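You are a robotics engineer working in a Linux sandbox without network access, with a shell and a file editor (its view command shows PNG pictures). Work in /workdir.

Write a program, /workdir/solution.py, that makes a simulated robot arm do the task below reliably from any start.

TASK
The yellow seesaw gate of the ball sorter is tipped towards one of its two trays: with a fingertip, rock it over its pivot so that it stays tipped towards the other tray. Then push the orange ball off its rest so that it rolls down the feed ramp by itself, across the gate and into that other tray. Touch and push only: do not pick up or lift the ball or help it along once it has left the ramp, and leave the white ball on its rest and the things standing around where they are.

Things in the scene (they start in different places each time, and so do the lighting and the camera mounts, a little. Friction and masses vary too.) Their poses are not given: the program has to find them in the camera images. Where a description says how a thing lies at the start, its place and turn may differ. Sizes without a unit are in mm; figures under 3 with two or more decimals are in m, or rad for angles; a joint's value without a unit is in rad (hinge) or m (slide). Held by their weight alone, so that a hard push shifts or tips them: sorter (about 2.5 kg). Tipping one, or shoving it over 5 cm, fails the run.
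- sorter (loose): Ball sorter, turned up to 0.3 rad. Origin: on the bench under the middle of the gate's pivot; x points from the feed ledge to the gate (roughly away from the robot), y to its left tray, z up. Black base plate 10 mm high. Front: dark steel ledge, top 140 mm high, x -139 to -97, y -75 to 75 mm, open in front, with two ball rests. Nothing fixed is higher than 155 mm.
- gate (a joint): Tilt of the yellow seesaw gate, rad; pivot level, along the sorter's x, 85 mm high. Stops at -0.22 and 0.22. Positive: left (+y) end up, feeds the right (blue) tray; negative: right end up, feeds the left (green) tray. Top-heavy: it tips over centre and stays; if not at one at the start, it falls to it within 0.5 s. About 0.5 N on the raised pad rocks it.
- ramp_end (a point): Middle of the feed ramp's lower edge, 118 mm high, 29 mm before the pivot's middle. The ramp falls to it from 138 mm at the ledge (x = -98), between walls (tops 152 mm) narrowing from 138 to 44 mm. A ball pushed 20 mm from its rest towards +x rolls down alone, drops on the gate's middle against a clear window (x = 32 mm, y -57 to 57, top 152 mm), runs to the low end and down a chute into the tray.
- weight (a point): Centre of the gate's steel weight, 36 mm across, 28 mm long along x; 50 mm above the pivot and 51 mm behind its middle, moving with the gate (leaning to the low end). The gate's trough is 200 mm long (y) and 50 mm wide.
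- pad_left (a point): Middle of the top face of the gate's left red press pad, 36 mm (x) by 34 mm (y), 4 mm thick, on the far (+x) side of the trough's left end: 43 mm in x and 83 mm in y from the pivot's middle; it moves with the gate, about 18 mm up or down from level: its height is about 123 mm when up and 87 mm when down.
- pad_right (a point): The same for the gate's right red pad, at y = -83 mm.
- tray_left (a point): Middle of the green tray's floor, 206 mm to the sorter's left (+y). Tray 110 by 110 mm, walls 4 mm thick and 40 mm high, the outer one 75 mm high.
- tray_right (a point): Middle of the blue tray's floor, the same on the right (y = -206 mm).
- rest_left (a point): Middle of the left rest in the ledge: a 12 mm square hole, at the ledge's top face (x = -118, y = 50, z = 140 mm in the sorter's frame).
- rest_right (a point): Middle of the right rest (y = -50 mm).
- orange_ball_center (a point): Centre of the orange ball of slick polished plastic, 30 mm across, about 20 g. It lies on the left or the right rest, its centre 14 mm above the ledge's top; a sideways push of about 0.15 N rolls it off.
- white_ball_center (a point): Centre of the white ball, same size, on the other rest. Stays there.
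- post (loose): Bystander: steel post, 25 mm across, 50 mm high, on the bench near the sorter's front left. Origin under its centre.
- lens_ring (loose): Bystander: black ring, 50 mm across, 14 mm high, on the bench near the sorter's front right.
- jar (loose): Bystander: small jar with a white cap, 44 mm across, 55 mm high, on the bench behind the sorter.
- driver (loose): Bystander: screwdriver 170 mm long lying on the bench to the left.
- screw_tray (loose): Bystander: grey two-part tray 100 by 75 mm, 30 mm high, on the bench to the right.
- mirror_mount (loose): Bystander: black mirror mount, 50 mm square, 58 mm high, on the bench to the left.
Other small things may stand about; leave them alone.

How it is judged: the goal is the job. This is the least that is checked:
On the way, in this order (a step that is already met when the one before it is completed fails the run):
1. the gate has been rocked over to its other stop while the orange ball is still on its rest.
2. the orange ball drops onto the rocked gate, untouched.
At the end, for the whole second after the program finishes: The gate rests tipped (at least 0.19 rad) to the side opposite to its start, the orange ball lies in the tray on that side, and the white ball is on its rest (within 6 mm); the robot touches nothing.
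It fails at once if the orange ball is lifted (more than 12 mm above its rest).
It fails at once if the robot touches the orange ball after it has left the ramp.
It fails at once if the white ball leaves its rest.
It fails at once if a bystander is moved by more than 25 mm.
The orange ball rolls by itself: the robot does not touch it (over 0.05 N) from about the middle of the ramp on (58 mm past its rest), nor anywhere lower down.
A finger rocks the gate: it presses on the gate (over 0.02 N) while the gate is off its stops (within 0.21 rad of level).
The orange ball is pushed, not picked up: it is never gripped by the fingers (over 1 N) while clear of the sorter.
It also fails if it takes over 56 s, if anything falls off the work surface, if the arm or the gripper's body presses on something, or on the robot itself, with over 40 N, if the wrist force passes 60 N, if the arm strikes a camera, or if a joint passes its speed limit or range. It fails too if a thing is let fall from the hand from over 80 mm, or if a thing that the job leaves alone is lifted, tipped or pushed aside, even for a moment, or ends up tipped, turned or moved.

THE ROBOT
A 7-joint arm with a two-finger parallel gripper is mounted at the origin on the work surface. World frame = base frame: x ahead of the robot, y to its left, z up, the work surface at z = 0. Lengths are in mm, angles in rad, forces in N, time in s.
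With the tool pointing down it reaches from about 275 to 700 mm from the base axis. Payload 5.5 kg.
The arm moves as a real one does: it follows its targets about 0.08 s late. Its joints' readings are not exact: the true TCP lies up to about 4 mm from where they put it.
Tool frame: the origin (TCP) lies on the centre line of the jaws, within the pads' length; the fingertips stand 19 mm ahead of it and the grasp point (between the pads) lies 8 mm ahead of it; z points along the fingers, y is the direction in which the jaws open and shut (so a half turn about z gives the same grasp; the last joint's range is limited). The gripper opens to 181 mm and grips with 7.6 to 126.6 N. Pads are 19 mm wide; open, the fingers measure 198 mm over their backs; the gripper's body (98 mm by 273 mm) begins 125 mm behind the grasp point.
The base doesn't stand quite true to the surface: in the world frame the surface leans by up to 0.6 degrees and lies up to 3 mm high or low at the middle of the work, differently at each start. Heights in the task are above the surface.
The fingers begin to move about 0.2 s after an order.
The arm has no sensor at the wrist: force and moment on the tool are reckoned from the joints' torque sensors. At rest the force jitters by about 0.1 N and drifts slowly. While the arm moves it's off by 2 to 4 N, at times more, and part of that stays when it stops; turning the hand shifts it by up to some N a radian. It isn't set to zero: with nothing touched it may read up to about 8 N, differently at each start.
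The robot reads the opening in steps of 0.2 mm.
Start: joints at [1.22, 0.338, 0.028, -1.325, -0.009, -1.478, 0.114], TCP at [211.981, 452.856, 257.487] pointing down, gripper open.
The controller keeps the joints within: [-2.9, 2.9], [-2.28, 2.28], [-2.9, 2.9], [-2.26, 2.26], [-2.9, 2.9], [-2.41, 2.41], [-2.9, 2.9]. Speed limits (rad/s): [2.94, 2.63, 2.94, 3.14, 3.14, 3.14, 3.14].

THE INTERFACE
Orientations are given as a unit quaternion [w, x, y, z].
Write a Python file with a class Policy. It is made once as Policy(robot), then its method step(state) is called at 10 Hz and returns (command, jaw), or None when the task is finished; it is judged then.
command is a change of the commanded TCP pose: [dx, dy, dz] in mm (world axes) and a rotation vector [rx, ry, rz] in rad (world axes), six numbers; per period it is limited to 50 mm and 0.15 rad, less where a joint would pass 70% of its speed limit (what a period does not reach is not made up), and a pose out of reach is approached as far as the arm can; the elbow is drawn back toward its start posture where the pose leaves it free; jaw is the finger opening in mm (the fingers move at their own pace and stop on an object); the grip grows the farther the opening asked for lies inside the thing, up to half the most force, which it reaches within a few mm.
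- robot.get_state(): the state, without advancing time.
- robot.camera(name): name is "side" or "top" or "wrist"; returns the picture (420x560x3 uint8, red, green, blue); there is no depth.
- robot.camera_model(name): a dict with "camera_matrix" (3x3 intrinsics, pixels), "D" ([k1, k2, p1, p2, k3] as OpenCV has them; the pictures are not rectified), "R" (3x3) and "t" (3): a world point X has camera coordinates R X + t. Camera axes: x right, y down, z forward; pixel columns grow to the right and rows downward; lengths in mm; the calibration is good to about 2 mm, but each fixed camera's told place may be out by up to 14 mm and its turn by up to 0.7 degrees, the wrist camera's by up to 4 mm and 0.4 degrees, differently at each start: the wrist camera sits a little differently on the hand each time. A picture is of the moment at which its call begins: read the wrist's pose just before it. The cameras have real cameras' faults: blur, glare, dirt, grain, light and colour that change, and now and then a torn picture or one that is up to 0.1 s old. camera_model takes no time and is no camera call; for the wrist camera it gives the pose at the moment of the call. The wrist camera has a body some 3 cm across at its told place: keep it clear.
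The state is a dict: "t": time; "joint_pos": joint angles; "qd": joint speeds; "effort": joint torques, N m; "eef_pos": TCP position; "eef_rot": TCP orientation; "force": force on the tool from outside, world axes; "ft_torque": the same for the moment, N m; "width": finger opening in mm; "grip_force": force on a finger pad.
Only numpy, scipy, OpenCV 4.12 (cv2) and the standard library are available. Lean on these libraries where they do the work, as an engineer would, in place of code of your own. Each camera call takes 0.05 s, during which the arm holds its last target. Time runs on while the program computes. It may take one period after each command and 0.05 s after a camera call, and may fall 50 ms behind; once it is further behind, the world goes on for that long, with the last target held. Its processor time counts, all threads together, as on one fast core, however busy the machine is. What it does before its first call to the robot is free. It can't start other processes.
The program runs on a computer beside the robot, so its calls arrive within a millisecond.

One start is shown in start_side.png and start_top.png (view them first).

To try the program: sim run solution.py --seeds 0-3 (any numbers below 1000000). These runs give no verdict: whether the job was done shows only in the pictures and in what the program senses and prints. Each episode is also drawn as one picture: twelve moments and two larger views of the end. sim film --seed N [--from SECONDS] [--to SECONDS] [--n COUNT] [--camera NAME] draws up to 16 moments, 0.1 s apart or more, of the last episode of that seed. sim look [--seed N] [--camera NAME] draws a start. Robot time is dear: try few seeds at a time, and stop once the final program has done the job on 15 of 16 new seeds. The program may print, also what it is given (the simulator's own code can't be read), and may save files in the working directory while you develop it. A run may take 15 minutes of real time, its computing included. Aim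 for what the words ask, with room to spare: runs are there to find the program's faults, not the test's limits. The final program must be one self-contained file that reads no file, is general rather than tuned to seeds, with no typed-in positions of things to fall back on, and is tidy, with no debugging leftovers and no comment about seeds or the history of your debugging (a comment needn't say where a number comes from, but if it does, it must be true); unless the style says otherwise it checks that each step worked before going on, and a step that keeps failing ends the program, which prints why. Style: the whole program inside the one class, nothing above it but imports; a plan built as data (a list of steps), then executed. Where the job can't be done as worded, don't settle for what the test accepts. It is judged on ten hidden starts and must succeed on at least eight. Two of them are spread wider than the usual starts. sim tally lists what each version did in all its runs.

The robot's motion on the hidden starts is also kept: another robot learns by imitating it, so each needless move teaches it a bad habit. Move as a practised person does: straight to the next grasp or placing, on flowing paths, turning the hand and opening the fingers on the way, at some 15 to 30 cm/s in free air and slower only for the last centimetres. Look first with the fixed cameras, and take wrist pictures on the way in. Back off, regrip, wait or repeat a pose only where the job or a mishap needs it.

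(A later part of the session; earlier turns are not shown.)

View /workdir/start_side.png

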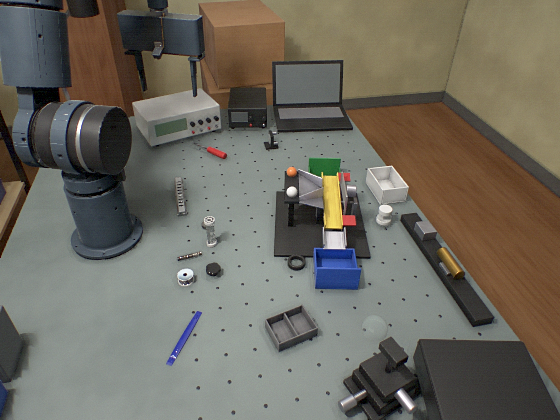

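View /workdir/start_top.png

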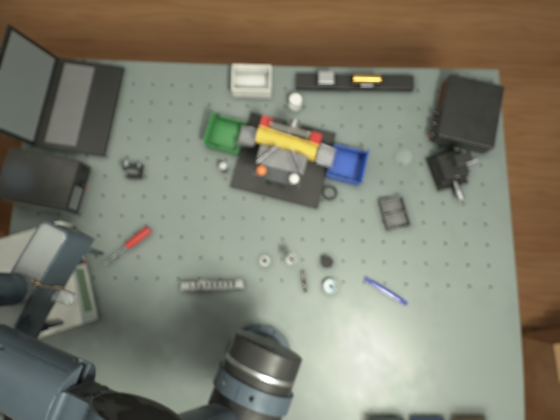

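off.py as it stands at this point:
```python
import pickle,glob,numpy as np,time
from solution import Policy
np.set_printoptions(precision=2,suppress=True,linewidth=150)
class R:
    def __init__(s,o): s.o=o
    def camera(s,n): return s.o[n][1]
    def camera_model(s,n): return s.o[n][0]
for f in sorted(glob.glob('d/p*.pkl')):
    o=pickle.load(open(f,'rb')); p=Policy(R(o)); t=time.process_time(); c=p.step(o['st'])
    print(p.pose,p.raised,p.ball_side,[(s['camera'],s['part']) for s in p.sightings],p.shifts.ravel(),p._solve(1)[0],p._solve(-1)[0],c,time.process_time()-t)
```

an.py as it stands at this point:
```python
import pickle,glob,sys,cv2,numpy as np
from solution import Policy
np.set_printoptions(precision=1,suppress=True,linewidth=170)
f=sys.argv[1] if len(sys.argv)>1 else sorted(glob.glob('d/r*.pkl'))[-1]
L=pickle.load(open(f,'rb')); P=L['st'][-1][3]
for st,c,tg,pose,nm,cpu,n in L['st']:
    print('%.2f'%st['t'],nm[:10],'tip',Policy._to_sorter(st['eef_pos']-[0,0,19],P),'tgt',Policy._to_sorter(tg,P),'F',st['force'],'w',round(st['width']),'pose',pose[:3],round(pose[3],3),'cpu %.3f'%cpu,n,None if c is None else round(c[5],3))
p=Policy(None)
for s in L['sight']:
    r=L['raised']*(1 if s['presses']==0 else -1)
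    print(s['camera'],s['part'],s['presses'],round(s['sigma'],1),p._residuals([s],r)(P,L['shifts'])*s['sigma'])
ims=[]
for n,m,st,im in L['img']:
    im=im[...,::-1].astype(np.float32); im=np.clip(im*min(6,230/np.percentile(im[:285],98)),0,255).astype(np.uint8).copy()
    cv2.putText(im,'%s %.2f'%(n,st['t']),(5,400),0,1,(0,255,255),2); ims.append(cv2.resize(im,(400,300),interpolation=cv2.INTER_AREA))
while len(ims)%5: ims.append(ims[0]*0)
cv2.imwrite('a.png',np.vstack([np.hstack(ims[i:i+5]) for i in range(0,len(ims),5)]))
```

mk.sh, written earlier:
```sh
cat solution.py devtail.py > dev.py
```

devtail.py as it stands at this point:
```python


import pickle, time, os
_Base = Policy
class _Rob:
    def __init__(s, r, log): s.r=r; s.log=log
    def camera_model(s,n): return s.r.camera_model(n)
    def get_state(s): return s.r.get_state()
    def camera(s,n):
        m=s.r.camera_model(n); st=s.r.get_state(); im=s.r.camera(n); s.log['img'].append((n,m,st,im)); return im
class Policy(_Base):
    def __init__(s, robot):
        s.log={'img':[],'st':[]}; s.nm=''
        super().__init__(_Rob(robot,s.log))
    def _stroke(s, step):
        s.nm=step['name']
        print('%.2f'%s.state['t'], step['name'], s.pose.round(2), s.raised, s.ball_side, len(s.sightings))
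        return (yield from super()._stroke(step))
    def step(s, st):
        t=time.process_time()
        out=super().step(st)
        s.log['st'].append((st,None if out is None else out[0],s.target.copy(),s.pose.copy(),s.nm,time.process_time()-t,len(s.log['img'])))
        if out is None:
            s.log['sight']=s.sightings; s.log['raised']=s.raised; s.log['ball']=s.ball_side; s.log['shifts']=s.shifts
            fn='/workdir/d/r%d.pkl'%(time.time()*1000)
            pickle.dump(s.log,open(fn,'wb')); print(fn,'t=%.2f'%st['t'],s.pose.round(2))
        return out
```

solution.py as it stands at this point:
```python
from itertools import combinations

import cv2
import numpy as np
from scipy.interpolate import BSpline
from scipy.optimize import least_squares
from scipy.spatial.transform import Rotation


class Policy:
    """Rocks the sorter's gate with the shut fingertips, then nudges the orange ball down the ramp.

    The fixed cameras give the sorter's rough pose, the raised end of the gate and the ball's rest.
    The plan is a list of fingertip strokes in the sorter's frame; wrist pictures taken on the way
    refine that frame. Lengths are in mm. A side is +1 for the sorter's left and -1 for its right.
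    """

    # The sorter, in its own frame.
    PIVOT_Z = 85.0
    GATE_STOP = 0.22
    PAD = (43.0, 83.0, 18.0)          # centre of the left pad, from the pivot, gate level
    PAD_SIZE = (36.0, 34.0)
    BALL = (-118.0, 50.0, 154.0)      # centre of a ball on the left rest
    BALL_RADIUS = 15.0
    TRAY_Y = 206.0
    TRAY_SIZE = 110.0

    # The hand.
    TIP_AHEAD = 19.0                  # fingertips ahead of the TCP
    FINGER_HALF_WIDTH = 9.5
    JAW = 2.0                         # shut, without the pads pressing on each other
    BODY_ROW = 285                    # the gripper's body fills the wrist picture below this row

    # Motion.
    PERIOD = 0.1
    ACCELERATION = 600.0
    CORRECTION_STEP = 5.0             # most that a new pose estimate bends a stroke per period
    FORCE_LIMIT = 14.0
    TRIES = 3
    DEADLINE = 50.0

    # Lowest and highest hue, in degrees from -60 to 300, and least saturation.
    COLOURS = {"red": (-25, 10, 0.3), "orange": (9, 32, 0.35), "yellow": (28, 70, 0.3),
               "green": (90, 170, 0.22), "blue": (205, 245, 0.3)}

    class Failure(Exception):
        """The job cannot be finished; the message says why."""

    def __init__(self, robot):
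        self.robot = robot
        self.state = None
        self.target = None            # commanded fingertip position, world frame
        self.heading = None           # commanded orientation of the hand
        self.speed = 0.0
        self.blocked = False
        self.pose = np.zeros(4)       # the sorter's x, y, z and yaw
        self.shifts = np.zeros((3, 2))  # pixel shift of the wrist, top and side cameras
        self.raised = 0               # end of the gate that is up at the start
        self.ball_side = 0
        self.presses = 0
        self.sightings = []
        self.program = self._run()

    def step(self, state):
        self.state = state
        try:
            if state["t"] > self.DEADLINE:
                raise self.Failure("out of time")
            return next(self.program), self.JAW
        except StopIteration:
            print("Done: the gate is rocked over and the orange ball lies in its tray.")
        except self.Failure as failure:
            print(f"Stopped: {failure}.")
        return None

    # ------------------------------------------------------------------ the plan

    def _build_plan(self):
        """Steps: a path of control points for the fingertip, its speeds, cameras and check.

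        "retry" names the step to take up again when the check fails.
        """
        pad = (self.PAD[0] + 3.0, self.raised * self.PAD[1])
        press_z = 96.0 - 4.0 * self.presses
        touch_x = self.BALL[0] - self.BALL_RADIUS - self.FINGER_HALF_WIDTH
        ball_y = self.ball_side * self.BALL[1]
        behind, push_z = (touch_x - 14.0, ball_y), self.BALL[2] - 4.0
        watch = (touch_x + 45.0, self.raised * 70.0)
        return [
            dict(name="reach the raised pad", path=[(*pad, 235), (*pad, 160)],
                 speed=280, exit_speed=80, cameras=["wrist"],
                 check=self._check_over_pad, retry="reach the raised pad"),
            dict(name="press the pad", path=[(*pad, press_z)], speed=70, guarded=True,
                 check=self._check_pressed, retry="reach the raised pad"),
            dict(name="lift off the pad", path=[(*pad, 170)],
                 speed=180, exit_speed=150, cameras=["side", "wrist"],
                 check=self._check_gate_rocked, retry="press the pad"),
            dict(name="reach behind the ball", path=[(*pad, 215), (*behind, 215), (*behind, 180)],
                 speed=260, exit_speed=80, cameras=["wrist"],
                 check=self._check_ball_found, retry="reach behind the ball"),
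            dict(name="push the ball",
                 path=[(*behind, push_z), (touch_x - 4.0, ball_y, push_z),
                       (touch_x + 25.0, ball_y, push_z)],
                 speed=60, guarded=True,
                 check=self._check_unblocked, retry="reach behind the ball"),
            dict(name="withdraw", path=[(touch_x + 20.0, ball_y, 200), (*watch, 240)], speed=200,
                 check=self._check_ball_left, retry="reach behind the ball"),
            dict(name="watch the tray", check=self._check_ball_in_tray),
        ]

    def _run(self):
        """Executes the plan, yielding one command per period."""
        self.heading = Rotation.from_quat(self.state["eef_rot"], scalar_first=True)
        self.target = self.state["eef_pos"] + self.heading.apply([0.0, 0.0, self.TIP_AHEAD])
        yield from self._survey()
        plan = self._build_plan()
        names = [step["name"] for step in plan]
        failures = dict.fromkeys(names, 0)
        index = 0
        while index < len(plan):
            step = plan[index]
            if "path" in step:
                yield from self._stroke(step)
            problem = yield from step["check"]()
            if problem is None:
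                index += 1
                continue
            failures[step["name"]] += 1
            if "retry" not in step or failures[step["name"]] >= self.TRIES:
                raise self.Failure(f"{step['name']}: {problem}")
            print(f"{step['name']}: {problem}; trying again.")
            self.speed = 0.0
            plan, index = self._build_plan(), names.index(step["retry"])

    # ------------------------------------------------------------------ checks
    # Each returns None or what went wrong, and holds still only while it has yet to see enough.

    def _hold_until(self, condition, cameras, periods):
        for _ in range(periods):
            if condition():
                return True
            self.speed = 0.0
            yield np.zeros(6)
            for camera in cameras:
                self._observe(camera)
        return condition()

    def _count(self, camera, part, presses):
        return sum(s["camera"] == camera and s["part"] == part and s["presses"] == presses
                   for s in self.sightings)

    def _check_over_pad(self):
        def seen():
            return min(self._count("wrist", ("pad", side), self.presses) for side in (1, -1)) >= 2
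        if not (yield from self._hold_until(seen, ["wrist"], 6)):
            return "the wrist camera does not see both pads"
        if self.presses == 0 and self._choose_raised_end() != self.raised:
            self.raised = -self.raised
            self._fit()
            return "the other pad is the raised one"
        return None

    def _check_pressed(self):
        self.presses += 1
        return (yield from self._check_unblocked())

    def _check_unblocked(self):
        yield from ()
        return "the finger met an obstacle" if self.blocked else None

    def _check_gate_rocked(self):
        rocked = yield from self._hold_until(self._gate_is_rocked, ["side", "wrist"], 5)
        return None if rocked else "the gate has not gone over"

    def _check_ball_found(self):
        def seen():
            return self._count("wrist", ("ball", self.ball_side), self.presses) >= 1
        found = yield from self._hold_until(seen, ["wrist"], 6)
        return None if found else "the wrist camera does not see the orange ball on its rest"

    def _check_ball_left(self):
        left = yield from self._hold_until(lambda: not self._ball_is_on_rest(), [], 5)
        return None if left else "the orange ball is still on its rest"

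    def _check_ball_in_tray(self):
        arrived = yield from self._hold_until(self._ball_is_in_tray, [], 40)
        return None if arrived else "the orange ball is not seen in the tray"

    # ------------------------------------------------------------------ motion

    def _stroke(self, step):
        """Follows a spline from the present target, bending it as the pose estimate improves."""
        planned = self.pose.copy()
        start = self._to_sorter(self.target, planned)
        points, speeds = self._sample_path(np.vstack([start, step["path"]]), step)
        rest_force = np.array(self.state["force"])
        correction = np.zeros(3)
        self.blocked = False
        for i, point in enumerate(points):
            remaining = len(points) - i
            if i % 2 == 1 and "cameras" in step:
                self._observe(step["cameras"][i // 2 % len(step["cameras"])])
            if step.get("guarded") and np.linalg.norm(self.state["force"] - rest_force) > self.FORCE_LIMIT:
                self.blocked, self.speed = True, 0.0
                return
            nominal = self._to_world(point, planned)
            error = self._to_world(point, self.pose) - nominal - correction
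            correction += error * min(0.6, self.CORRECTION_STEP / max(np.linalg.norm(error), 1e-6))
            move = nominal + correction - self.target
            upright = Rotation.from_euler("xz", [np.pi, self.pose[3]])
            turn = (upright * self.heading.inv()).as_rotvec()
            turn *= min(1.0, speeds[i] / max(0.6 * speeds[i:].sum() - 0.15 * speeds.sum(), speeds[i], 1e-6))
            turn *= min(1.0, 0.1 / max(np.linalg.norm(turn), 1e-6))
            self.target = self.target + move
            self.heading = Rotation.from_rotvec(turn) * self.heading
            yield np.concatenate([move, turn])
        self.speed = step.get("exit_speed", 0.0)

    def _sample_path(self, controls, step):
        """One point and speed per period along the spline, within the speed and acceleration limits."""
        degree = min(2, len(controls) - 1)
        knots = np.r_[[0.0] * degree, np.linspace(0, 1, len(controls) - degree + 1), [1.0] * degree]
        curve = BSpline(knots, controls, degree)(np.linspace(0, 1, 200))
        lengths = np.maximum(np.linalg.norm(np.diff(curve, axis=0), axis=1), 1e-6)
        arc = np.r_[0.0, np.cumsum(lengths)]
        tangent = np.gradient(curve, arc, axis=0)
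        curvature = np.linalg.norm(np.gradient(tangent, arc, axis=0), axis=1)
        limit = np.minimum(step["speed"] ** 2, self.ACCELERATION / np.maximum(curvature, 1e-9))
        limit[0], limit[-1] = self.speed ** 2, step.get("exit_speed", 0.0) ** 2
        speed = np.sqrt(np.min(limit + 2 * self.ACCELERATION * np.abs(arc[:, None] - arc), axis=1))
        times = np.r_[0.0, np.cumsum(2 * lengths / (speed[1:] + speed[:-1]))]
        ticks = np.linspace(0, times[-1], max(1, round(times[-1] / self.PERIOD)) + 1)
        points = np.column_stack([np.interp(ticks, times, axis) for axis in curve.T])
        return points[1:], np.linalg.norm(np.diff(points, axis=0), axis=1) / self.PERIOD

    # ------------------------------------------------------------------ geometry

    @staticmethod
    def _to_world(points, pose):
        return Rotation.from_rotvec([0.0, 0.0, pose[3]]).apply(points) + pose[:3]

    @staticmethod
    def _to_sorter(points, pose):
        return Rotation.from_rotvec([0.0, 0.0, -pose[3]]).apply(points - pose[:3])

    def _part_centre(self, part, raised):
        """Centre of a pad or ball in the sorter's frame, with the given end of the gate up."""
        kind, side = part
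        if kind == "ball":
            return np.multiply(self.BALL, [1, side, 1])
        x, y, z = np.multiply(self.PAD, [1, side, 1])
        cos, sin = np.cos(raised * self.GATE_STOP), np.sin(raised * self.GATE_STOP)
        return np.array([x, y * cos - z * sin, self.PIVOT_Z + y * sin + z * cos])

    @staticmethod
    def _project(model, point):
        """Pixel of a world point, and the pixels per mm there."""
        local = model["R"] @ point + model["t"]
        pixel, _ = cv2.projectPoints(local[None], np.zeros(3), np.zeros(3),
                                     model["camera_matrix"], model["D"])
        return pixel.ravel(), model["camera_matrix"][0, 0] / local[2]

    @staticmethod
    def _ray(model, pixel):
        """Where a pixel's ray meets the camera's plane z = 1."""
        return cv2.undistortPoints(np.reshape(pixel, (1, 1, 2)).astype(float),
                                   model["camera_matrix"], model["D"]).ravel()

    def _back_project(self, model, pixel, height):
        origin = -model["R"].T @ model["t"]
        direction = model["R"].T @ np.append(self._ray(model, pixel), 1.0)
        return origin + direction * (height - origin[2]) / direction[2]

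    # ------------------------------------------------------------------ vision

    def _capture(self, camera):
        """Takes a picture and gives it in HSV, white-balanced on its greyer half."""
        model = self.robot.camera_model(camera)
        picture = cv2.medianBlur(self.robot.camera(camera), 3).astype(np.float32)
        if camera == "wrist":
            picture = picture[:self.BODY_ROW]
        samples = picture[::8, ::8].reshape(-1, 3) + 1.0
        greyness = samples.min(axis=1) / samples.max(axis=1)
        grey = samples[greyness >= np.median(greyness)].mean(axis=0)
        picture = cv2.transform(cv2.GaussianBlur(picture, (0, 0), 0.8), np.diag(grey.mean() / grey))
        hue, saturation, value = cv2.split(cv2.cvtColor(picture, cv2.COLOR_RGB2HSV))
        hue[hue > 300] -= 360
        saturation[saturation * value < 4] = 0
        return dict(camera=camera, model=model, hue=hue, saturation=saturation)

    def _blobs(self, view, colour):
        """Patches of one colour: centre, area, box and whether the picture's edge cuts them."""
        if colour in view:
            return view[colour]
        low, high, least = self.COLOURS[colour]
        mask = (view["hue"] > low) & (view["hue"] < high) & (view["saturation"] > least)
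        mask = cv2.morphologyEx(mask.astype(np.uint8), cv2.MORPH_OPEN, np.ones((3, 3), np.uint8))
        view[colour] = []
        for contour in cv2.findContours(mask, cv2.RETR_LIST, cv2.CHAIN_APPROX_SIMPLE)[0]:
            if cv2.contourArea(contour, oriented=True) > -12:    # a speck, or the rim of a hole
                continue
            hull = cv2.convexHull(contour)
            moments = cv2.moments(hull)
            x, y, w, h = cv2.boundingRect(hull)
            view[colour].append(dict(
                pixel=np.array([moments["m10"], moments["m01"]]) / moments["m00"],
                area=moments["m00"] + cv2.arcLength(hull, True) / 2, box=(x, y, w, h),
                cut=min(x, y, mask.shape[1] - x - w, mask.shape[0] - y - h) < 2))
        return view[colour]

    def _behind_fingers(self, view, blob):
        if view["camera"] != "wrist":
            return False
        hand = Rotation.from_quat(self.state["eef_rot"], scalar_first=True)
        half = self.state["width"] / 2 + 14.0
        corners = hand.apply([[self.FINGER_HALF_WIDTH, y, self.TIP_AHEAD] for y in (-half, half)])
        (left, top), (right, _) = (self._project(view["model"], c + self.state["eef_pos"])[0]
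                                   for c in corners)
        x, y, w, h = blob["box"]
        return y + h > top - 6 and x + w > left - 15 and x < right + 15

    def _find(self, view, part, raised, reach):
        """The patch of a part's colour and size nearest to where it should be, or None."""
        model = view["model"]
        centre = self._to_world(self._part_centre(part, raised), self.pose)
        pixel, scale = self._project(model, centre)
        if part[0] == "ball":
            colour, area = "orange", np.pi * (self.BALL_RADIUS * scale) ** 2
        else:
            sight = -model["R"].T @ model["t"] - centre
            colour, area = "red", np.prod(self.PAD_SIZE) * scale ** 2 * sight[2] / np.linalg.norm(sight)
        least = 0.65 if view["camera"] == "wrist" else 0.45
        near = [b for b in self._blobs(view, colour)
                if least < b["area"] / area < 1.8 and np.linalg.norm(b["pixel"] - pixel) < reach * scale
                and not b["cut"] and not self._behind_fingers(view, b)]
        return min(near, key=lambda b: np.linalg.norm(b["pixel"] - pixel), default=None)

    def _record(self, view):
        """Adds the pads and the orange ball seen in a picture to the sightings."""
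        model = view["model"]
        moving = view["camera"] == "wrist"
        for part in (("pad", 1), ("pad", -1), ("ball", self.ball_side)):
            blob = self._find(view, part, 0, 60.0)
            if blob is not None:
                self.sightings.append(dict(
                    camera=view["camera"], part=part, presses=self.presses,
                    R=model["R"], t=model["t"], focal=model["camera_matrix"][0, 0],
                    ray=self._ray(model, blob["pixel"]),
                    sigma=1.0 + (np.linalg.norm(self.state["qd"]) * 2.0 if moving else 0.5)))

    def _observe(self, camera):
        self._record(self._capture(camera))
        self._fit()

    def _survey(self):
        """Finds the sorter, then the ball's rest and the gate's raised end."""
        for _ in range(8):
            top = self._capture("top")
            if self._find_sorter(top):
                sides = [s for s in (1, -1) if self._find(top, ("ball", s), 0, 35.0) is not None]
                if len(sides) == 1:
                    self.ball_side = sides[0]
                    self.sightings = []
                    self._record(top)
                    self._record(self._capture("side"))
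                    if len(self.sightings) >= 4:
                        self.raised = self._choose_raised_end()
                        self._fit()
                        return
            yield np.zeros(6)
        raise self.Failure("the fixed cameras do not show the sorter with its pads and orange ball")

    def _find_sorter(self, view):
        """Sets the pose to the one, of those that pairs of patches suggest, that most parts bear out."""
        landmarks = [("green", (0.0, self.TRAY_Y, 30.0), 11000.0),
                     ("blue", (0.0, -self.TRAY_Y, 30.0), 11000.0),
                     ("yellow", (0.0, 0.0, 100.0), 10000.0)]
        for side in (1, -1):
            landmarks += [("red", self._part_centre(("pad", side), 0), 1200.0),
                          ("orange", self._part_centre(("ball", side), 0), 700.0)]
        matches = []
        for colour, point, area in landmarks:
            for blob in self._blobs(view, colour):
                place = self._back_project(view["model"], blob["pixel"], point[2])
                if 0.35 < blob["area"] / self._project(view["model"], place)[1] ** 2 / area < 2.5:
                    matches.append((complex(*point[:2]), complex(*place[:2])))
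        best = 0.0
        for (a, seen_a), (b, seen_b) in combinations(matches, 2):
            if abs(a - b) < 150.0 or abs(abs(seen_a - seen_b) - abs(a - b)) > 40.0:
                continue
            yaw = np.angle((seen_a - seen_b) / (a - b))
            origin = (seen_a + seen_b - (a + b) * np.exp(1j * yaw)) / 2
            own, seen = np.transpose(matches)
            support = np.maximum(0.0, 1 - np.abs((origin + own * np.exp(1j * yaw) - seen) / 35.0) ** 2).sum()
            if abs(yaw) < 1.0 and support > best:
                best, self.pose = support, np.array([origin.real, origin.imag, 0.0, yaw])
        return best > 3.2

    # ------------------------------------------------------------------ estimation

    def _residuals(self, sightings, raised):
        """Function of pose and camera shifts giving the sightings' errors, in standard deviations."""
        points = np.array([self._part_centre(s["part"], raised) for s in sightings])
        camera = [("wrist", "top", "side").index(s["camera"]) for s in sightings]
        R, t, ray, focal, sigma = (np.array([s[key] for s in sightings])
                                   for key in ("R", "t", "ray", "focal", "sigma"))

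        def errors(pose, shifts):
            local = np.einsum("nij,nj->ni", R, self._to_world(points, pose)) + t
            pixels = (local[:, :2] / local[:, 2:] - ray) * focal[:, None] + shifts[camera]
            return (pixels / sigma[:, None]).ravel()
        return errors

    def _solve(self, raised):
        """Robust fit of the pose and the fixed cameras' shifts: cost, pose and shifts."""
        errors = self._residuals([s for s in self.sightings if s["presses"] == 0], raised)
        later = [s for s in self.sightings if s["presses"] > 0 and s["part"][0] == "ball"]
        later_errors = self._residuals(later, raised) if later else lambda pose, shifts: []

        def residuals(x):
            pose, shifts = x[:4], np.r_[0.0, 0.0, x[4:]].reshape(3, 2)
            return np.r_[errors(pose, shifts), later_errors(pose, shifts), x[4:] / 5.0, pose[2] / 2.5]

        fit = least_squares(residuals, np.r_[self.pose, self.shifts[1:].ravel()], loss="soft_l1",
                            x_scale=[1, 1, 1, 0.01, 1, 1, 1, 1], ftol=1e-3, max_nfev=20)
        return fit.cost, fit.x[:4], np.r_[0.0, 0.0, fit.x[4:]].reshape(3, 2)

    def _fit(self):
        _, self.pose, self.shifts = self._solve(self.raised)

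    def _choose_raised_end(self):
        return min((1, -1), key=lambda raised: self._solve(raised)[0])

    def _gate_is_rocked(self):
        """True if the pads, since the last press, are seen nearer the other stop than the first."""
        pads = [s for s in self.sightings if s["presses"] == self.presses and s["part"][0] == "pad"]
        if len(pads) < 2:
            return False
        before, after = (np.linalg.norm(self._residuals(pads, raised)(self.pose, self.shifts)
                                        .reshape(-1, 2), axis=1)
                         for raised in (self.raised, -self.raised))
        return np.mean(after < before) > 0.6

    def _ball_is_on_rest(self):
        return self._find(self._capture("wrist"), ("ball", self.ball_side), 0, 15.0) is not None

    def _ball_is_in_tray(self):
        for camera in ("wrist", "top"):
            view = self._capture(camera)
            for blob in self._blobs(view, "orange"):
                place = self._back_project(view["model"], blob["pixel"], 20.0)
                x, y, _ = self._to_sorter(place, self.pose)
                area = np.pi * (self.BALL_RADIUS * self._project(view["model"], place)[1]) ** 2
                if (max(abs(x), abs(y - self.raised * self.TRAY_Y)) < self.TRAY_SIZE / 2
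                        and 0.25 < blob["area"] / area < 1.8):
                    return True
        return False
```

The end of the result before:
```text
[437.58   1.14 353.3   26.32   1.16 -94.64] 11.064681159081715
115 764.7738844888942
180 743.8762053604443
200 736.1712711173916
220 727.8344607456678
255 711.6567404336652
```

```bash
cd /workdir; cat > solution.py <<'E'
from itertools import combinations

import cv2
import numpy as np
from scipy.interpolate import BSpline
from scipy.optimize import least_squares
from scipy.spatial.transform import Rotation


class Policy:
    """Rocks the sorter's gate with the shut fingertips, then nudges the orange ball down the ramp.

    The fixed cameras give the sorter's rough pose, the raised end of the gate and the ball's rest.
    The plan is a list of fingertip strokes in the sorter's frame; wrist pictures taken on the way
    refine that frame. Lengths are in mm. A side is +1 for the sorter's left and -1 for its right.
    """

    # The sorter, in its own frame.
    PIVOT_Z = 85.0
    GATE_STOP = 0.22
    PAD = (43.0, 83.0, 18.0)      # centre of the left pad's plate from the pivot, gate level
    PAD_AREA = 36.0 * 34.0
    PAD_LEVEL_Z = 105.0           # top of a pad as the gate goes over centre
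    BALL = (-118.0, 50.0, 154.0)  # centre of a ball on the left rest
    BALL_RADIUS = 15.0
    TRAY_Y = 206.0
    TRAY_SIZE = 110.0

    # The hand and the arm.
    TIP = (0.0, 0.0, 19.0)        # fingertips in the tool frame
    FINGER_HALF_WIDTH = 9.5
    JAW = 2.0                     # shut, without the pads pressing on each other
    BODY_ROW = 285                # the gripper's body fills the wrist picture below this row
    EASY_REACH = 665.0            # beyond this the hand leans, so that the elbow stays bent
    REACH_PER_LEAN = 380.0

    # Motion and limits.
    PERIOD = 0.1
    ACCELERATION = 600.0
    MAX_CORRECTION = 5.0          # most that a new pose estimate bends a stroke per period
    MAX_TURN = 0.1
    FORCE_LIMIT = 14.0
    TRIES = 3
    DEADLINE = 50.0

    # Lowest and highest hue, in degrees from -60 to 300, and least saturation.
    COLOURS = {"red": (-25, 10, 0.3), "orange": (9, 32, 0.35), "yellow": (28, 70, 0.3),
               "green": (90, 170, 0.22), "blue": (205, 245, 0.3)}
    CAMERAS = ("wrist", "top", "side")

    # The gate's tilt, as a multiple of its tilt at the start.
    AS_FOUND, UNKNOWN, ROCKED = 1, 0, -1

    class Failure(Exception):
        """The job cannot be finished; the message says why."""

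    def __init__(self, robot):
        self.robot = robot
        self.state = None
        self.target = None              # commanded fingertip position, world frame
        self.heading = None             # commanded orientation of the hand
        self.speed = 0.0
        self.blocked = False
        self.pose = np.zeros(4)         # the sorter's x, y, z and yaw
        self.shifts = np.zeros((3, 2))  # each camera's picture shift, for its mounting error
        self.raised = 0                 # end of the gate that is up at the start
        self.ball_side = 0
        self.gate = self.AS_FOUND
        self.press_depth = 9.0          # past level: half of the way to the other stop
        self.sightings = []
        self.program = self._run()

    def step(self, state):
        self.state = state
        try:
            if state["t"] > self.DEADLINE:
                raise self.Failure("out of time")
            return next(self.program), self.JAW
        except StopIteration:
            print("Done: the gate is rocked over and the orange ball lies in its tray.")
        except self.Failure as failure:
            print(f"Stopped: {failure}.")
        return None

    # ------------------------------------------------------------------ the plan

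    def _build_plan(self):
        """The steps of the job, as data.

        path: the fingertip's spline control points in the sorter's frame ("here" is the stroke's
        starting x and y); looks: the camera to use so many periods before the stroke's end;
        guarded: stop on a force; retry: the step to take up again if the check fails.
        """
        here = (np.nan, np.nan)
        pad = (self.PAD[0] + 3.0, self.raised * self.PAD[1])
        reach = np.linalg.norm(self._to_world([*pad, 0.0], self.pose)[:2])
        lean = np.clip((reach - self.EASY_REACH) / self.REACH_PER_LEAN, 0.0, 0.3)
        touch_x = self.BALL[0] - self.BALL_RADIUS - self.FINGER_HALF_WIDTH
        ball_y, push_z = self.ball_side * self.BALL[1], self.BALL[2] - 3.0
        behind = (touch_x - 14.0, ball_y)
        return [
            dict(name="reach the pad", path=[(*pad, 235), (*pad, 160)], lean=lean,
                 speed=270, exit_speed=80, looks={8: "wrist", 5: "wrist", 2: "wrist", 0: "wrist"},
                 check=self._check_over_pad, retry="reach the pad"),
            dict(name="press the pad", path=[(*pad, 140), (*pad, self.PAD_LEVEL_Z - self.press_depth)],
                 lean=lean, speed=70, guarded=True,
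                 check=self._check_pressed, retry="reach the pad"),
            dict(name="lift off the pad", path=[(*pad, 170)], lean=lean,
                 speed=180, exit_speed=150, looks={2: "side", 0: "wrist"},
                 check=self._check_gate_rocked, retry="press the pad"),
            dict(name="reach behind the ball", path=[(*here, 215), (*behind, 215), (*behind, 180)],
                 speed=260, exit_speed=80, looks={2: "wrist", 0: "wrist"},
                 check=self._check_ball_found, retry="reach behind the ball"),
            dict(name="push the ball",
                 path=[(*behind, push_z), (touch_x - 4.0, ball_y, push_z), (touch_x + 25.0, ball_y, push_z)],
                 speed=65, guarded=True,
                 check=self._check_unblocked, retry="reach behind the ball"),
            dict(name="withdraw", path=[(touch_x, ball_y, 225)], speed=200,
                 check=self._check_ball_left, retry="reach behind the ball"),
            dict(name="watch the tray", check=self._check_ball_in_tray),
        ]

    def _run(self):
        """Executes the plan, yielding one command per period."""
        self.heading = Rotation.from_quat(self.state["eef_rot"], scalar_first=True)
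        self.target = self.state["eef_pos"] + self.heading.apply(self.TIP)
        yield from self._survey()
        plan = self._build_plan()
        names = [step["name"] for step in plan]
        failures = dict.fromkeys(names, 0)
        index = 0
        while index < len(plan):
            step = plan[index]
            if "path" in step:
                yield from self._stroke(step)
            problem = yield from step["check"]()
            if problem is None:
                index += 1
                continue
            failures[step["name"]] += 1
            if "retry" not in step or failures[step["name"]] >= self.TRIES:
                raise self.Failure(f"{step['name']}: {problem}")
            print(f"{step['name']}: {problem}; trying again.")
            yield from self._hold()
            plan, index = self._build_plan(), names.index(step["retry"])

    # ------------------------------------------------------------------ checks
    # Each returns None or what went wrong, and holds still only while it has yet to see enough.

    def _look_until(self, condition, cameras, periods):
        for _ in range(periods):
            if condition():
                return True
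            yield from self._hold()
            for camera in cameras:
                self._observe(camera)
        return condition()

    def _check_over_pad(self):
        def located():
            return sum(s["camera"] == "wrist" for s in self.sightings) >= 3

        if not (yield from self._look_until(located, ["wrist"], 5)):
            return "the wrist camera does not see the pads"
        if self._choose_raised_end() != self.raised:
            self.raised = -self.raised
            self._fit()
            return "the other pad is the raised one"
        return None

    def _check_pressed(self):
        if self.blocked and self._to_sorter(self.target, self.pose)[2] > self.PAD_LEVEL_Z:
            yield from self._hold()
            return "the finger met an obstacle before the gate was level"
        self.gate = self.UNKNOWN
        return None

    def _check_gate_rocked(self):
        rocked = yield from self._look_until(self._gate_is_rocked, ["side", "wrist"], 4)
        self.sightings = [s for s in self.sightings if s["gate"] != self.UNKNOWN]
        if rocked:
            self.gate = self.ROCKED
            return None
        self.press_depth += 4.0
        return "the gate has not gone over"

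    def _check_ball_found(self):
        def found():
            return any(s["part"][0] == "ball" and s["gate"] == self.ROCKED for s in self.sightings)

        if not (yield from self._look_until(found, ["wrist", "side"], 4)):
            return "the orange ball is not seen on its rest"
        return None

    def _check_unblocked(self):
        if self.blocked:
            yield from self._hold()
            return "the finger met an obstacle"
        return None

    def _check_ball_left(self):
        def left():
            return self._find(self._capture("wrist"), ("ball", self.ball_side), 20.0) is None

        if not (yield from self._look_until(left, [], 5)):
            return "the orange ball is still on its rest"
        return None

    def _check_ball_in_tray(self):
        """Waits until the ball is seen in the tray, and is still or has stayed there for a while."""
        places = []
        for _ in range(30):
            yield from self._hold()
            place = self._find_ball_in_tray("wrist")
            if place is None:
                place = self._find_ball_in_tray("top")
            if place is not None:
                places.append(place)
                if len(places) >= 8 or (len(places) >= 2 and np.linalg.norm(place - places[-2]) < 3.0):
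                    return None
        return "the orange ball is not seen in the tray"

    # ------------------------------------------------------------------ motion

    def _hold(self):
        self.speed = 0.0
        yield np.zeros(6)

    def _stroke(self, step):
        """Follows a spline from the present target, bending it as the pose estimate improves."""
        planned = self.pose.copy()
        start = self._to_sorter(self.target, planned)
        path = np.array(step["path"], dtype=float)
        points, strides = self._sample_path(np.vstack([start, np.where(np.isnan(path), start, path)]), step)
        free_force = np.array(self.state["force"])
        correction = np.zeros(3)
        self.blocked = False
        for i, point in enumerate(points):
            nominal = self._to_world(point, planned)
            error = self._to_world(point, self.pose) - nominal - correction
            correction += self._limited(0.6 * error, self.MAX_CORRECTION)

            # The hand turns in step with the travel and is done 100 mm before the stroke's end.
            wanted = Rotation.from_euler("xyz", [np.pi, -step.get("lean", 0.0), self.pose[3]])
            share = strides[i] / max(strides[i:].sum() - 100.0, strides[i], 1e-6)
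            turn = self._limited(share * (wanted * self.heading.inv()).as_rotvec(), self.MAX_TURN)

            tcp_before = self.target - self.heading.apply(self.TIP)
            self.target = nominal + correction
            self.heading = Rotation.from_rotvec(turn) * self.heading
            yield np.concatenate([self.target - self.heading.apply(self.TIP) - tcp_before, turn])

            if step.get("guarded") and np.linalg.norm(self.state["force"] - free_force) > self.FORCE_LIMIT:
                self.blocked, self.speed = True, 0.0
                return
            camera = step.get("looks", {}).get(len(points) - 1 - i)
            if camera:
                self._observe(camera)
        self.speed = step.get("exit_speed", 0.0)

    def _sample_path(self, controls, step):
        """One point and stride per period along the spline, within the speed and acceleration limits."""
        degree = min(2, len(controls) - 1)
        knots = np.r_[[0.0] * degree, np.linspace(0, 1, len(controls) - degree + 1), [1.0] * degree]
        curve = BSpline(knots, controls, degree)(np.linspace(0, 1, 200))
        lengths = np.maximum(np.linalg.norm(np.diff(curve, axis=0), axis=1), 1e-6)
        arc = np.r_[0.0, np.cumsum(lengths)]
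        tangent = np.gradient(curve, arc, axis=0)
        curvature = np.linalg.norm(np.gradient(tangent, arc, axis=0), axis=1)
        squared = np.minimum(step["speed"] ** 2, self.ACCELERATION / np.maximum(curvature, 1e-9))
        squared[0], squared[-1] = self.speed ** 2, step.get("exit_speed", 0.0) ** 2
        speed = np.sqrt(np.min(squared + 2 * self.ACCELERATION * np.abs(arc[:, None] - arc), axis=1))
        times = np.r_[0.0, np.cumsum(2 * lengths / (speed[1:] + speed[:-1]))]
        ticks = np.linspace(0, times[-1], max(1, round(times[-1] / self.PERIOD)) + 1)
        points = np.column_stack([np.interp(ticks, times, axis) for axis in curve.T])
        return points[1:], np.linalg.norm(np.diff(points, axis=0), axis=1)

    # ------------------------------------------------------------------ geometry

    @staticmethod
    def _limited(vector, length):
        return vector * length / max(np.linalg.norm(vector), length)

    @staticmethod
    def _to_world(points, pose):
        return Rotation.from_rotvec([0.0, 0.0, pose[3]]).apply(points) + pose[:3]

    @staticmethod
    def _to_sorter(points, pose):
        return Rotation.from_rotvec([0.0, 0.0, -pose[3]]).apply(points - pose[:3])

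    def _part_centre(self, part, raised=0):
        """Centre of a pad or a ball in the sorter's frame, with the given end of the gate up."""
        kind, side = part
        if kind == "ball":
            return np.multiply(self.BALL, [1, side, 1])
        tilt = Rotation.from_rotvec([raised * self.GATE_STOP, 0.0, 0.0])
        return tilt.apply(np.multiply(self.PAD, [1, side, 1])) + [0.0, 0.0, self.PIVOT_Z]

    @staticmethod
    def _project(model, point):
        """Pixel of a world point, and the pixels per mm there."""
        local = model["R"] @ point + model["t"]
        pixel, _ = cv2.projectPoints(local[None], np.zeros(3), np.zeros(3),
                                     model["camera_matrix"], model["D"])
        return pixel.ravel(), model["camera_matrix"][0, 0] / local[2]

    @staticmethod
    def _ray(model, pixel):
        """Where a pixel's ray meets the camera's plane z = 1."""
        return cv2.undistortPoints(np.reshape(pixel, (1, 1, 2)).astype(float),
                                   model["camera_matrix"], model["D"]).ravel()

    def _back_project(self, model, blob, height):
        """World place and area in mm² of a patch that lies at the given height."""
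        origin = -model["R"].T @ model["t"]
        direction = model["R"].T @ np.append(self._ray(model, blob["pixel"]), 1.0)
        depth = (height - origin[2]) / direction[2]
        return origin + direction * depth, blob["area"] * (depth / model["camera_matrix"][0, 0]) ** 2

    # ------------------------------------------------------------------ vision

    def _capture(self, camera):
        """Takes a picture and gives its hue and saturation, white-balanced on its greyer half."""
        state, model = self.robot.get_state(), self.robot.camera_model(camera)
        picture = cv2.medianBlur(self.robot.camera(camera), 3).astype(np.float32)
        if camera == "wrist":
            picture = picture[:self.BODY_ROW]
        samples = picture[::8, ::8].reshape(-1, 3) + 1.0
        greyness = samples.min(axis=1) / samples.max(axis=1)
        grey = samples[greyness >= np.median(greyness)].mean(axis=0)
        picture = cv2.transform(cv2.GaussianBlur(picture, (0, 0), 0.8), np.diag(grey.mean() / grey))
        hue, saturation, value = cv2.split(cv2.cvtColor(picture, cv2.COLOR_RGB2HSV))
        hue[hue > 300] -= 360
        saturation[saturation * value < 4] = 0
        return dict(camera=camera, state=state, model=model, hue=hue, saturation=saturation)

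    def _blobs(self, view, colour):
        """Patches of one colour: outline, centre, area and whether the picture's edge cuts them."""
        if colour in view:
            return view[colour]
        low, high, least = self.COLOURS[colour]
        mask = (view["hue"] > low) & (view["hue"] < high) & (view["saturation"] > least)
        mask = cv2.morphologyEx(mask.astype(np.uint8), cv2.MORPH_OPEN, np.ones((3, 3), np.uint8))
        view[colour] = []
        for contour in cv2.findContours(mask, cv2.RETR_LIST, cv2.CHAIN_APPROX_SIMPLE)[0]:
            if cv2.contourArea(contour, oriented=True) > -12:  # a speck, or the rim of a hole
                continue
            hull = cv2.convexHull(contour).astype(np.float32)
            moments = cv2.moments(hull)
            x, y, w, h = cv2.boundingRect(contour)
            view[colour].append(dict(
                hull=hull, pixel=np.array([moments["m10"], moments["m01"]]) / moments["m00"],
                area=moments["m00"] + cv2.arcLength(hull, True) / 2,
                cut=min(x, y, mask.shape[1] - x - w, mask.shape[0] - y - h) < 2))
        return view[colour]

    def _meets_fingers(self, view, blob):
        """True if a patch touches the fingers' outline in a wrist picture, and so is partly hidden."""
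        if view["camera"] != "wrist":
            return False
        state = view["state"]
        corners = [(self.FINGER_HALF_WIDTH + 4.0, side * (state["width"] / 2 + thickness), z)
                   for side in (1, -1) for thickness, z in ((12.0, self.TIP[2]), (18.0, -100.0))]
        corners = Rotation.from_quat(state["eef_rot"], scalar_first=True).apply(corners) + state["eef_pos"]
        outline = cv2.convexHull(np.float32([self._project(view["model"], c)[0] for c in corners]))
        return cv2.intersectConvexConvex(outline, blob["hull"])[0] > 0

    def _find(self, view, part, within):
        """The whole patch of a part's colour and size nearest to where it should be, or None."""
        model = view["model"]
        centre = self._to_world(self._part_centre(part), self.pose)
        pixel, scale = self._project(model, centre)
        if part[0] == "ball":
            colour, area = "orange", np.pi * self.BALL_RADIUS ** 2
        else:
            sight = -model["R"].T @ model["t"] - centre
            colour, area = "red", self.PAD_AREA * sight[2] / np.linalg.norm(sight)
        least = 0.6 if view["camera"] == "wrist" else 0.4
        near = [b for b in self._blobs(view, colour)
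                if np.linalg.norm(b["pixel"] - pixel) < within * scale
                and least < b["area"] / scale ** 2 / area < 1.9
                and not b["cut"] and not self._meets_fingers(view, b)]
        return min(near, key=lambda b: np.linalg.norm(b["pixel"] - pixel), default=None)

    def _record(self, view):
        """Adds the pads and the orange ball in a picture to the sightings."""
        model = view["model"]
        sigma = 1.0 + 2.0 * np.linalg.norm(view["state"]["qd"]) if view["camera"] == "wrist" else 1.5
        for part in (("pad", 1), ("pad", -1), ("ball", self.ball_side)):
            blob = self._find(view, part, 60.0)
            if blob is not None:
                self.sightings.append(dict(
                    camera=view["camera"], part=part, gate=self.gate, sigma=sigma,
                    R=model["R"], t=model["t"], focal=model["camera_matrix"][0, 0],
                    ray=self._ray(model, blob["pixel"])))

    def _observe(self, camera):
        self._record(self._capture(camera))
        self._fit()

    def _survey(self):
        """Finds the sorter, the ball's rest and the gate's raised end with the fixed cameras."""
        for _ in range(12):
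            top = self._capture("top")
            if self._find_sorter(top):
                sides = [side for side in (1, -1) if self._find(top, ("ball", side), 35.0) is not None]
                if len(sides) == 1:
                    self.ball_side = sides[0]
                    self._record(top)
                    self._record(self._capture("side"))
                    if len(self.sightings) >= 5:
                        self.raised = self._choose_raised_end()
                        self._fit()
                        return
            yield from self._hold()
        raise self.Failure("the fixed cameras do not show the sorter with its pads and orange ball")

    def _find_sorter(self, view):
        """Sets the pose to the one, of those that pairs of patches suggest, that most parts bear out."""
        landmarks = [("green", (0.0, self.TRAY_Y, 30.0), self.TRAY_SIZE ** 2),
                     ("blue", (0.0, -self.TRAY_Y, 30.0), self.TRAY_SIZE ** 2),
                     ("yellow", (0.0, 0.0, 100.0), 200.0 * 50.0)]
        for side in (1, -1):
            landmarks += [("red", self._part_centre(("pad", side)), self.PAD_AREA),
                          ("orange", self._part_centre(("ball", side)), np.pi * self.BALL_RADIUS ** 2)]
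        matches = []  # a landmark's place on the sorter and a patch's in the world, as x + iy
        for colour, point, area in landmarks:
            for blob in self._blobs(view, colour):
                place, seen_area = self._back_project(view["model"], blob, point[2])
                if 0.35 < seen_area / area < 2.5:
                    matches.append((complex(*point[:2]), complex(*place[:2])))
        best = 0.0
        for (a, seen_a), (b, seen_b) in combinations(matches, 2):
            if abs(a - b) < 150.0 or abs(abs(seen_a - seen_b) - abs(a - b)) > 40.0:
                continue
            yaw = np.angle((seen_a - seen_b) / (a - b))
            origin = (seen_a + seen_b - (a + b) * np.exp(1j * yaw)) / 2
            own, seen = np.transpose(matches)
            misses = np.abs(origin + own * np.exp(1j * yaw) - seen)
            support = np.maximum(0.0, 1.0 - (misses / 35.0) ** 2).sum()
            if abs(yaw) < 1.0 and support > best:
                best, self.pose = support, np.array([origin.real, origin.imag, 0.0, yaw])
        return best > 3.2

    def _find_ball_in_tray(self, camera):
        """Place of the orange ball in the tray that the rocked gate feeds, or None."""
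        view = self._capture(camera)
        for blob in self._blobs(view, "orange"):
            place, area = self._back_project(view["model"], blob, 20.0)
            offset = self._to_sorter(place, self.pose)[:2] - [0.0, self.raised * self.TRAY_Y]
            if np.abs(offset).max() < self.TRAY_SIZE / 2 and 0.15 < area / (np.pi * self.BALL_RADIUS ** 2) < 2:
                return place
        return None

    # ------------------------------------------------------------------ estimation

    def _error_function(self, sightings, raised_ends):
        """Function of pose and camera shifts that gives the sightings' errors in standard deviations."""
        points = np.array([self._part_centre(s["part"], end) for s, end in zip(sightings, raised_ends)])
        camera = [self.CAMERAS.index(s["camera"]) for s in sightings]
        R, t, ray, focal, sigma = (np.array([s[key] for s in sightings])
                                   for key in ("R", "t", "ray", "focal", "sigma"))

        def errors(pose, shifts):
            local = np.einsum("nij,nj->ni", R, self._to_world(points, pose)) + t
            return ((local[:, :2] / local[:, 2:] - ray) * focal[:, None] + shifts[camera]) / sigma[:, None]

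        return errors

    def _solve(self, raised):
        """Robust fit of the pose and the fixed cameras' shifts; gives cost, pose and shifts."""
        known = [s for s in self.sightings if s["gate"] != self.UNKNOWN]
        errors = self._error_function(known, [raised * s["gate"] for s in known])

        def unpack(x):
            return x[:4], np.r_[0.0, 0.0, x[4:]].reshape(3, 2)

        def residuals(x):
            return np.r_[errors(*unpack(x)).ravel(), x[4:] / 5.0, x[2] / 2.5]

        fit = least_squares(residuals, np.r_[self.pose, self.shifts[1:].ravel()], loss="soft_l1",
                            x_scale=[1, 1, 1, 0.01, 1, 1, 1, 1], ftol=1e-3, max_nfev=20)
        return fit.cost, *unpack(fit.x)

    def _fit(self):
        _, self.pose, self.shifts = self._solve(self.raised)

    def _choose_raised_end(self):
        return min((1, -1), key=lambda raised: self._solve(raised)[0])

    def _gate_is_rocked(self):
        """True if the pads, since the press, are mostly seen nearer the other stop than the first."""
        pads = [s for s in self.sightings if s["gate"] == self.UNKNOWN and s["part"][0] == "pad"]
        if len(pads) < 2:
            return False
        as_found, rocked = (
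            np.linalg.norm(self._error_function(pads, [end] * len(pads))(self.pose, self.shifts), axis=1)
            for end in (self.raised, -self.raised))
        return np.mean(rocked < as_found) > 0.6
E
python3 off.py | cut -c1-40; sed -i "s/print('%.2f'%s.state\['t'\], step\['name'\].*/pass/" devtail.py
sed -i "s/print(fn,'t=%.2f'%st\['t'\],s.pose.round(2))/print(fn,'t=%.2f'%st['t'],s.pose.round(2).tolist(),s.raised,s.ball_side,len(s.log['img']))/" devtail.py
cat > an.py <<'E'
import pickle,glob,sys,cv2,numpy as np
from scipy.spatial.transform import Rotation as Ro
from solution import Policy
np.set_printoptions(precision=1,suppress=True,linewidth=170)
def load(f): return pickle.load(open(f,'rb'))
def tip(st,P): return Policy._to_sorter(st['eef_pos']+Ro.from_quat(st['eef_rot'],scalar_first=True).apply([0,0,19]),P)
def tile(n,st,im):
    im=im[...,::-1].astype(np.float32); im=np.clip(im*min(6,230/np.percentile(im[:285],98)),0,255).astype(np.uint8).copy()
    cv2.putText(im,'%s %.2f'%(n,st['t']),(5,290),0,1,(0,255,255),2); return cv2.resize(im[:300],(392,210),interpolation=cv2.INTER_AREA)
def grid(ims,k=5):
    while len(ims)%k: ims.append(ims[0]*0)
    cv2.imwrite('a.png',np.vstack([np.hstack(ims[i:i+k]) for i in range(0,len(ims),k)]))
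if sys.argv[1]=='one':
    L=load(sys.argv[2]); P=L['st'][-1][3]
    for st,c,tg,pose,nm,cpu,n in L['st']:
        print('%.2f'%st['t'],nm[:10],'tip',tip(st,P),'tgt',Policy._to_sorter(tg,P),'F',st['force'],'q4 %.2f'%st['joint_pos'][3],pose[:3],round(pose[3],3),'cpu %.3f'%cpu,n)
    grid([tile(n,st,im) for n,m,st,im in L['img']])
else:
    ims=[]
    for f in sorted(glob.glob('d/r*.pkl'))[-int(sys.argv[1]):]:
        L=load(f); P=L['st'][-1][3]; p=Policy(None); S=L['sight']
        e=p._error_function(S,[L['raised']*s['gate'] for s in S])(P,L['shifts'])
        print(f,P,'holds',[ (r[4][:9]) for r in L['st'] if r[1] is not None and not r[1].any() and r[4]!='withdraw'],'q4max %.2f'%max(r[0]['joint_pos'][3] for r in L['st']))
        print('   ',' '.join('%s%s%+d:%.1f'%(s['camera'][0],s['part'][0][0],s['part'][1],np.linalg.norm(x)*s['sigma']) for s,x in zip(S,e)))
        T=np.array([tip(r[0],P) for r in L['st']]); i=T[:,2].argmin()
        pr=[r for r in L['st'] if r[4].startswith('press')]; pu=[r for r in L['st'] if r[4].startswith('push')]
        dF=lambda R: max(np.linalg.norm(r[0]['force']-R[0][0]['force']) for r in R) if R else -1
        print('    first',L['st'][0][3][:3]-P[:3],'at press',pr[0][3][:3]-P[:3] if pr else None,'low',T[i],'dF %.1f %.1f'%(dF(pr),dF(pu)), 'push minz', min([tip(r[0],P)[2] for r in pu] or [0]).round(1))
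        W=[x for x in L['img'] if x[0]=='wrist']
        ims+=[tile(W[k][0],W[k][2],W[k][3]) for k in (1,3,4,6,-1) ]
    grid(ims)
E
sh mk.sh; sim run dev.py --seeds 2-5; python3 an.py 4
```

View /workdir/a.png

```text
seed 2: ran (10.05 s)
  peaks (forces smoothed over 0.04 s; joint_speed as a share of its limit): {'wrist_N': 2.98, 'joint_speed': 0.27}
  printed:
    Done: the gate is rocked over and the orange ball lies in its tray.
    /workdir/d/r1799217132536.pkl t=8.70 [622.7, -70.62, 1.33, -0.26] 1 -1 15
seed 3: ran (9.8 s)
  peaks (forces smoothed over 0.04 s; joint_speed as a share of its limit): {'wrist_N': 2.94, 'joint_speed': 0.24}
  printed:
    Done: the gate is rocked over and the orange ball lies in its tray.
    /workdir/d/r1799217131801.pkl t=8.45 [643.96, -56.69, 1.51, 0.04] 1 -1 14
seed 4: ran (9.85 s)
  peaks (forces smoothed over 0.04 s; joint_speed as a share of its limit): {'wrist_N': 3.19, 'joint_speed': 0.32}
  printed:
    Done: the gate is rocked over and the orange ball lies in its tray.
    /workdir/d/r1799217133298.pkl t=8.50 [619.96, -33.93, 1.86, -0.26] 1 -1 15
seed 5: ran (9.7 s)
  peaks (forces smoothed over 0.04 s; joint_speed as a share of its limit): {'wrist_N': 3.45, 'joint_speed': 0.28}
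  printed:
    Done: the gate is rocked over and the orange ball lies in its tray.
    /workdir/d/r1799217133277.pkl t=8.35 [557.95, -4.27, 0.07, -0.14] 1 1 16
seed 2 drawn, picture: /workdir/pics/film_11_2.png
seed 3 drawn, picture: /workdir/pics/film_11_3.png
seed 4 drawn, picture: /workdir/pics/film_11_4.png
seed 5 drawn, picture: /workdir/pics/film_11_5.png
4 run
d/r1799217131801.pkl [644.  -56.7   1.5   0. ] holds [] q4max -0.77
    tp+1:0.9 tp-1:1.4 tb-1:1.2 sp-1:0.4 sb-1:0.7 wp+1:3.0 wp+1:0.4 wp-1:4.5 wp-1:0.4 wp-1:0.6 wp+1:1.4 wb-1:1.5
    first [-0.9 -7.3 -1.4] at press [ 0.4 -0.7 -1.1] low [44.8 82.3 94.4] dF 2.7 3.7 push minz 148.7
d/r1799217132536.pkl [622.7 -70.6   1.3  -0.3] holds [] q4max -0.85
    tp+1:1.5 tp-1:1.1 tb-1:0.9 sp+1:0.6 sp-1:1.2 sb-1:0.9 wp+1:2.8 wp+1:0.7 wp-1:6.4 wp-1:1.2 wp-1:1.0 wp+1:1.0 wp-1:1.4 wb-1:0.7
    first [12.9  7.8 -1. ] at press [ 0.5 -0.2 -0. ] low [44.9 82.6 95.4] dF 3.7 5.4 push minz 149.0
d/r1799217133277.pkl [557.9  -4.3   0.1  -0.1] holds [] q4max -0.97
    tp+1:0.6 tp-1:0.4 tb+1:1.1 sp-1:0.8 sb+1:0.8 wp+1:3.6 wb+1:2.8 wp+1:1.2 wp-1:3.9 wp+1:0.7 wp-1:0.7 wp-1:0.9 wp+1:0.4 wp-1:1.6 wb+1:2.6
    first [-6.7  5.2  0.1] at press [0.6 0.2 0.2] low [45.3 82.7 95.9] dF 2.7 2.8 push minz 148.9
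d/r1799217133298.pkl [620.  -33.9   1.9  -0.3] holds [] q4max -0.70
    tp+1:0.8 tp-1:0.8 tb-1:1.5 sp+1:1.0 sp-1:0.2 sb-1:1.4 wp+1:2.1 wb-1:1.4 wp+1:1.3 wp-1:7.0 wp+1:1.8 wp-1:1.2 wp-1:0.2 wp+1:1.8 wp-1:0.8 wb-1:1.2
    first [-11.   -2.2  -1.6] at press [ 0.5 -0.1 -0.2] low [45.9 82.8 97.7] dF 4.4 4.5 push minz 149.0
Traceback (most recent call last):
  File "/workdir/off.py", line 9, in <module>
    o=pickle.load(open(f,'rb')); p=Policy(R(o)); t=time.process_time(); c=p.step(o['st'])
                                                                          ~~~~~~^^^^^^^^^
  File "/workdir/solution.py", line 78, in step
    return next(self.program), self.JAW
           ~~~~^^^^^^^^^^^^^^
  File "/workdir/solution.py", line 127, in _run
    yield from self._survey()
  File "/workdir/solution.py", line 405, in _survey
    top = self._capture("top")
  File "/workdir/solution.py", line 325, in _capture
    state, model = self.robot.get_state(), self.robot.camera_model(camera)
                   ^^^^^^^^^^^^^^^^^^^^
AttributeError: 'R' object has no attribute 'get_state'
```

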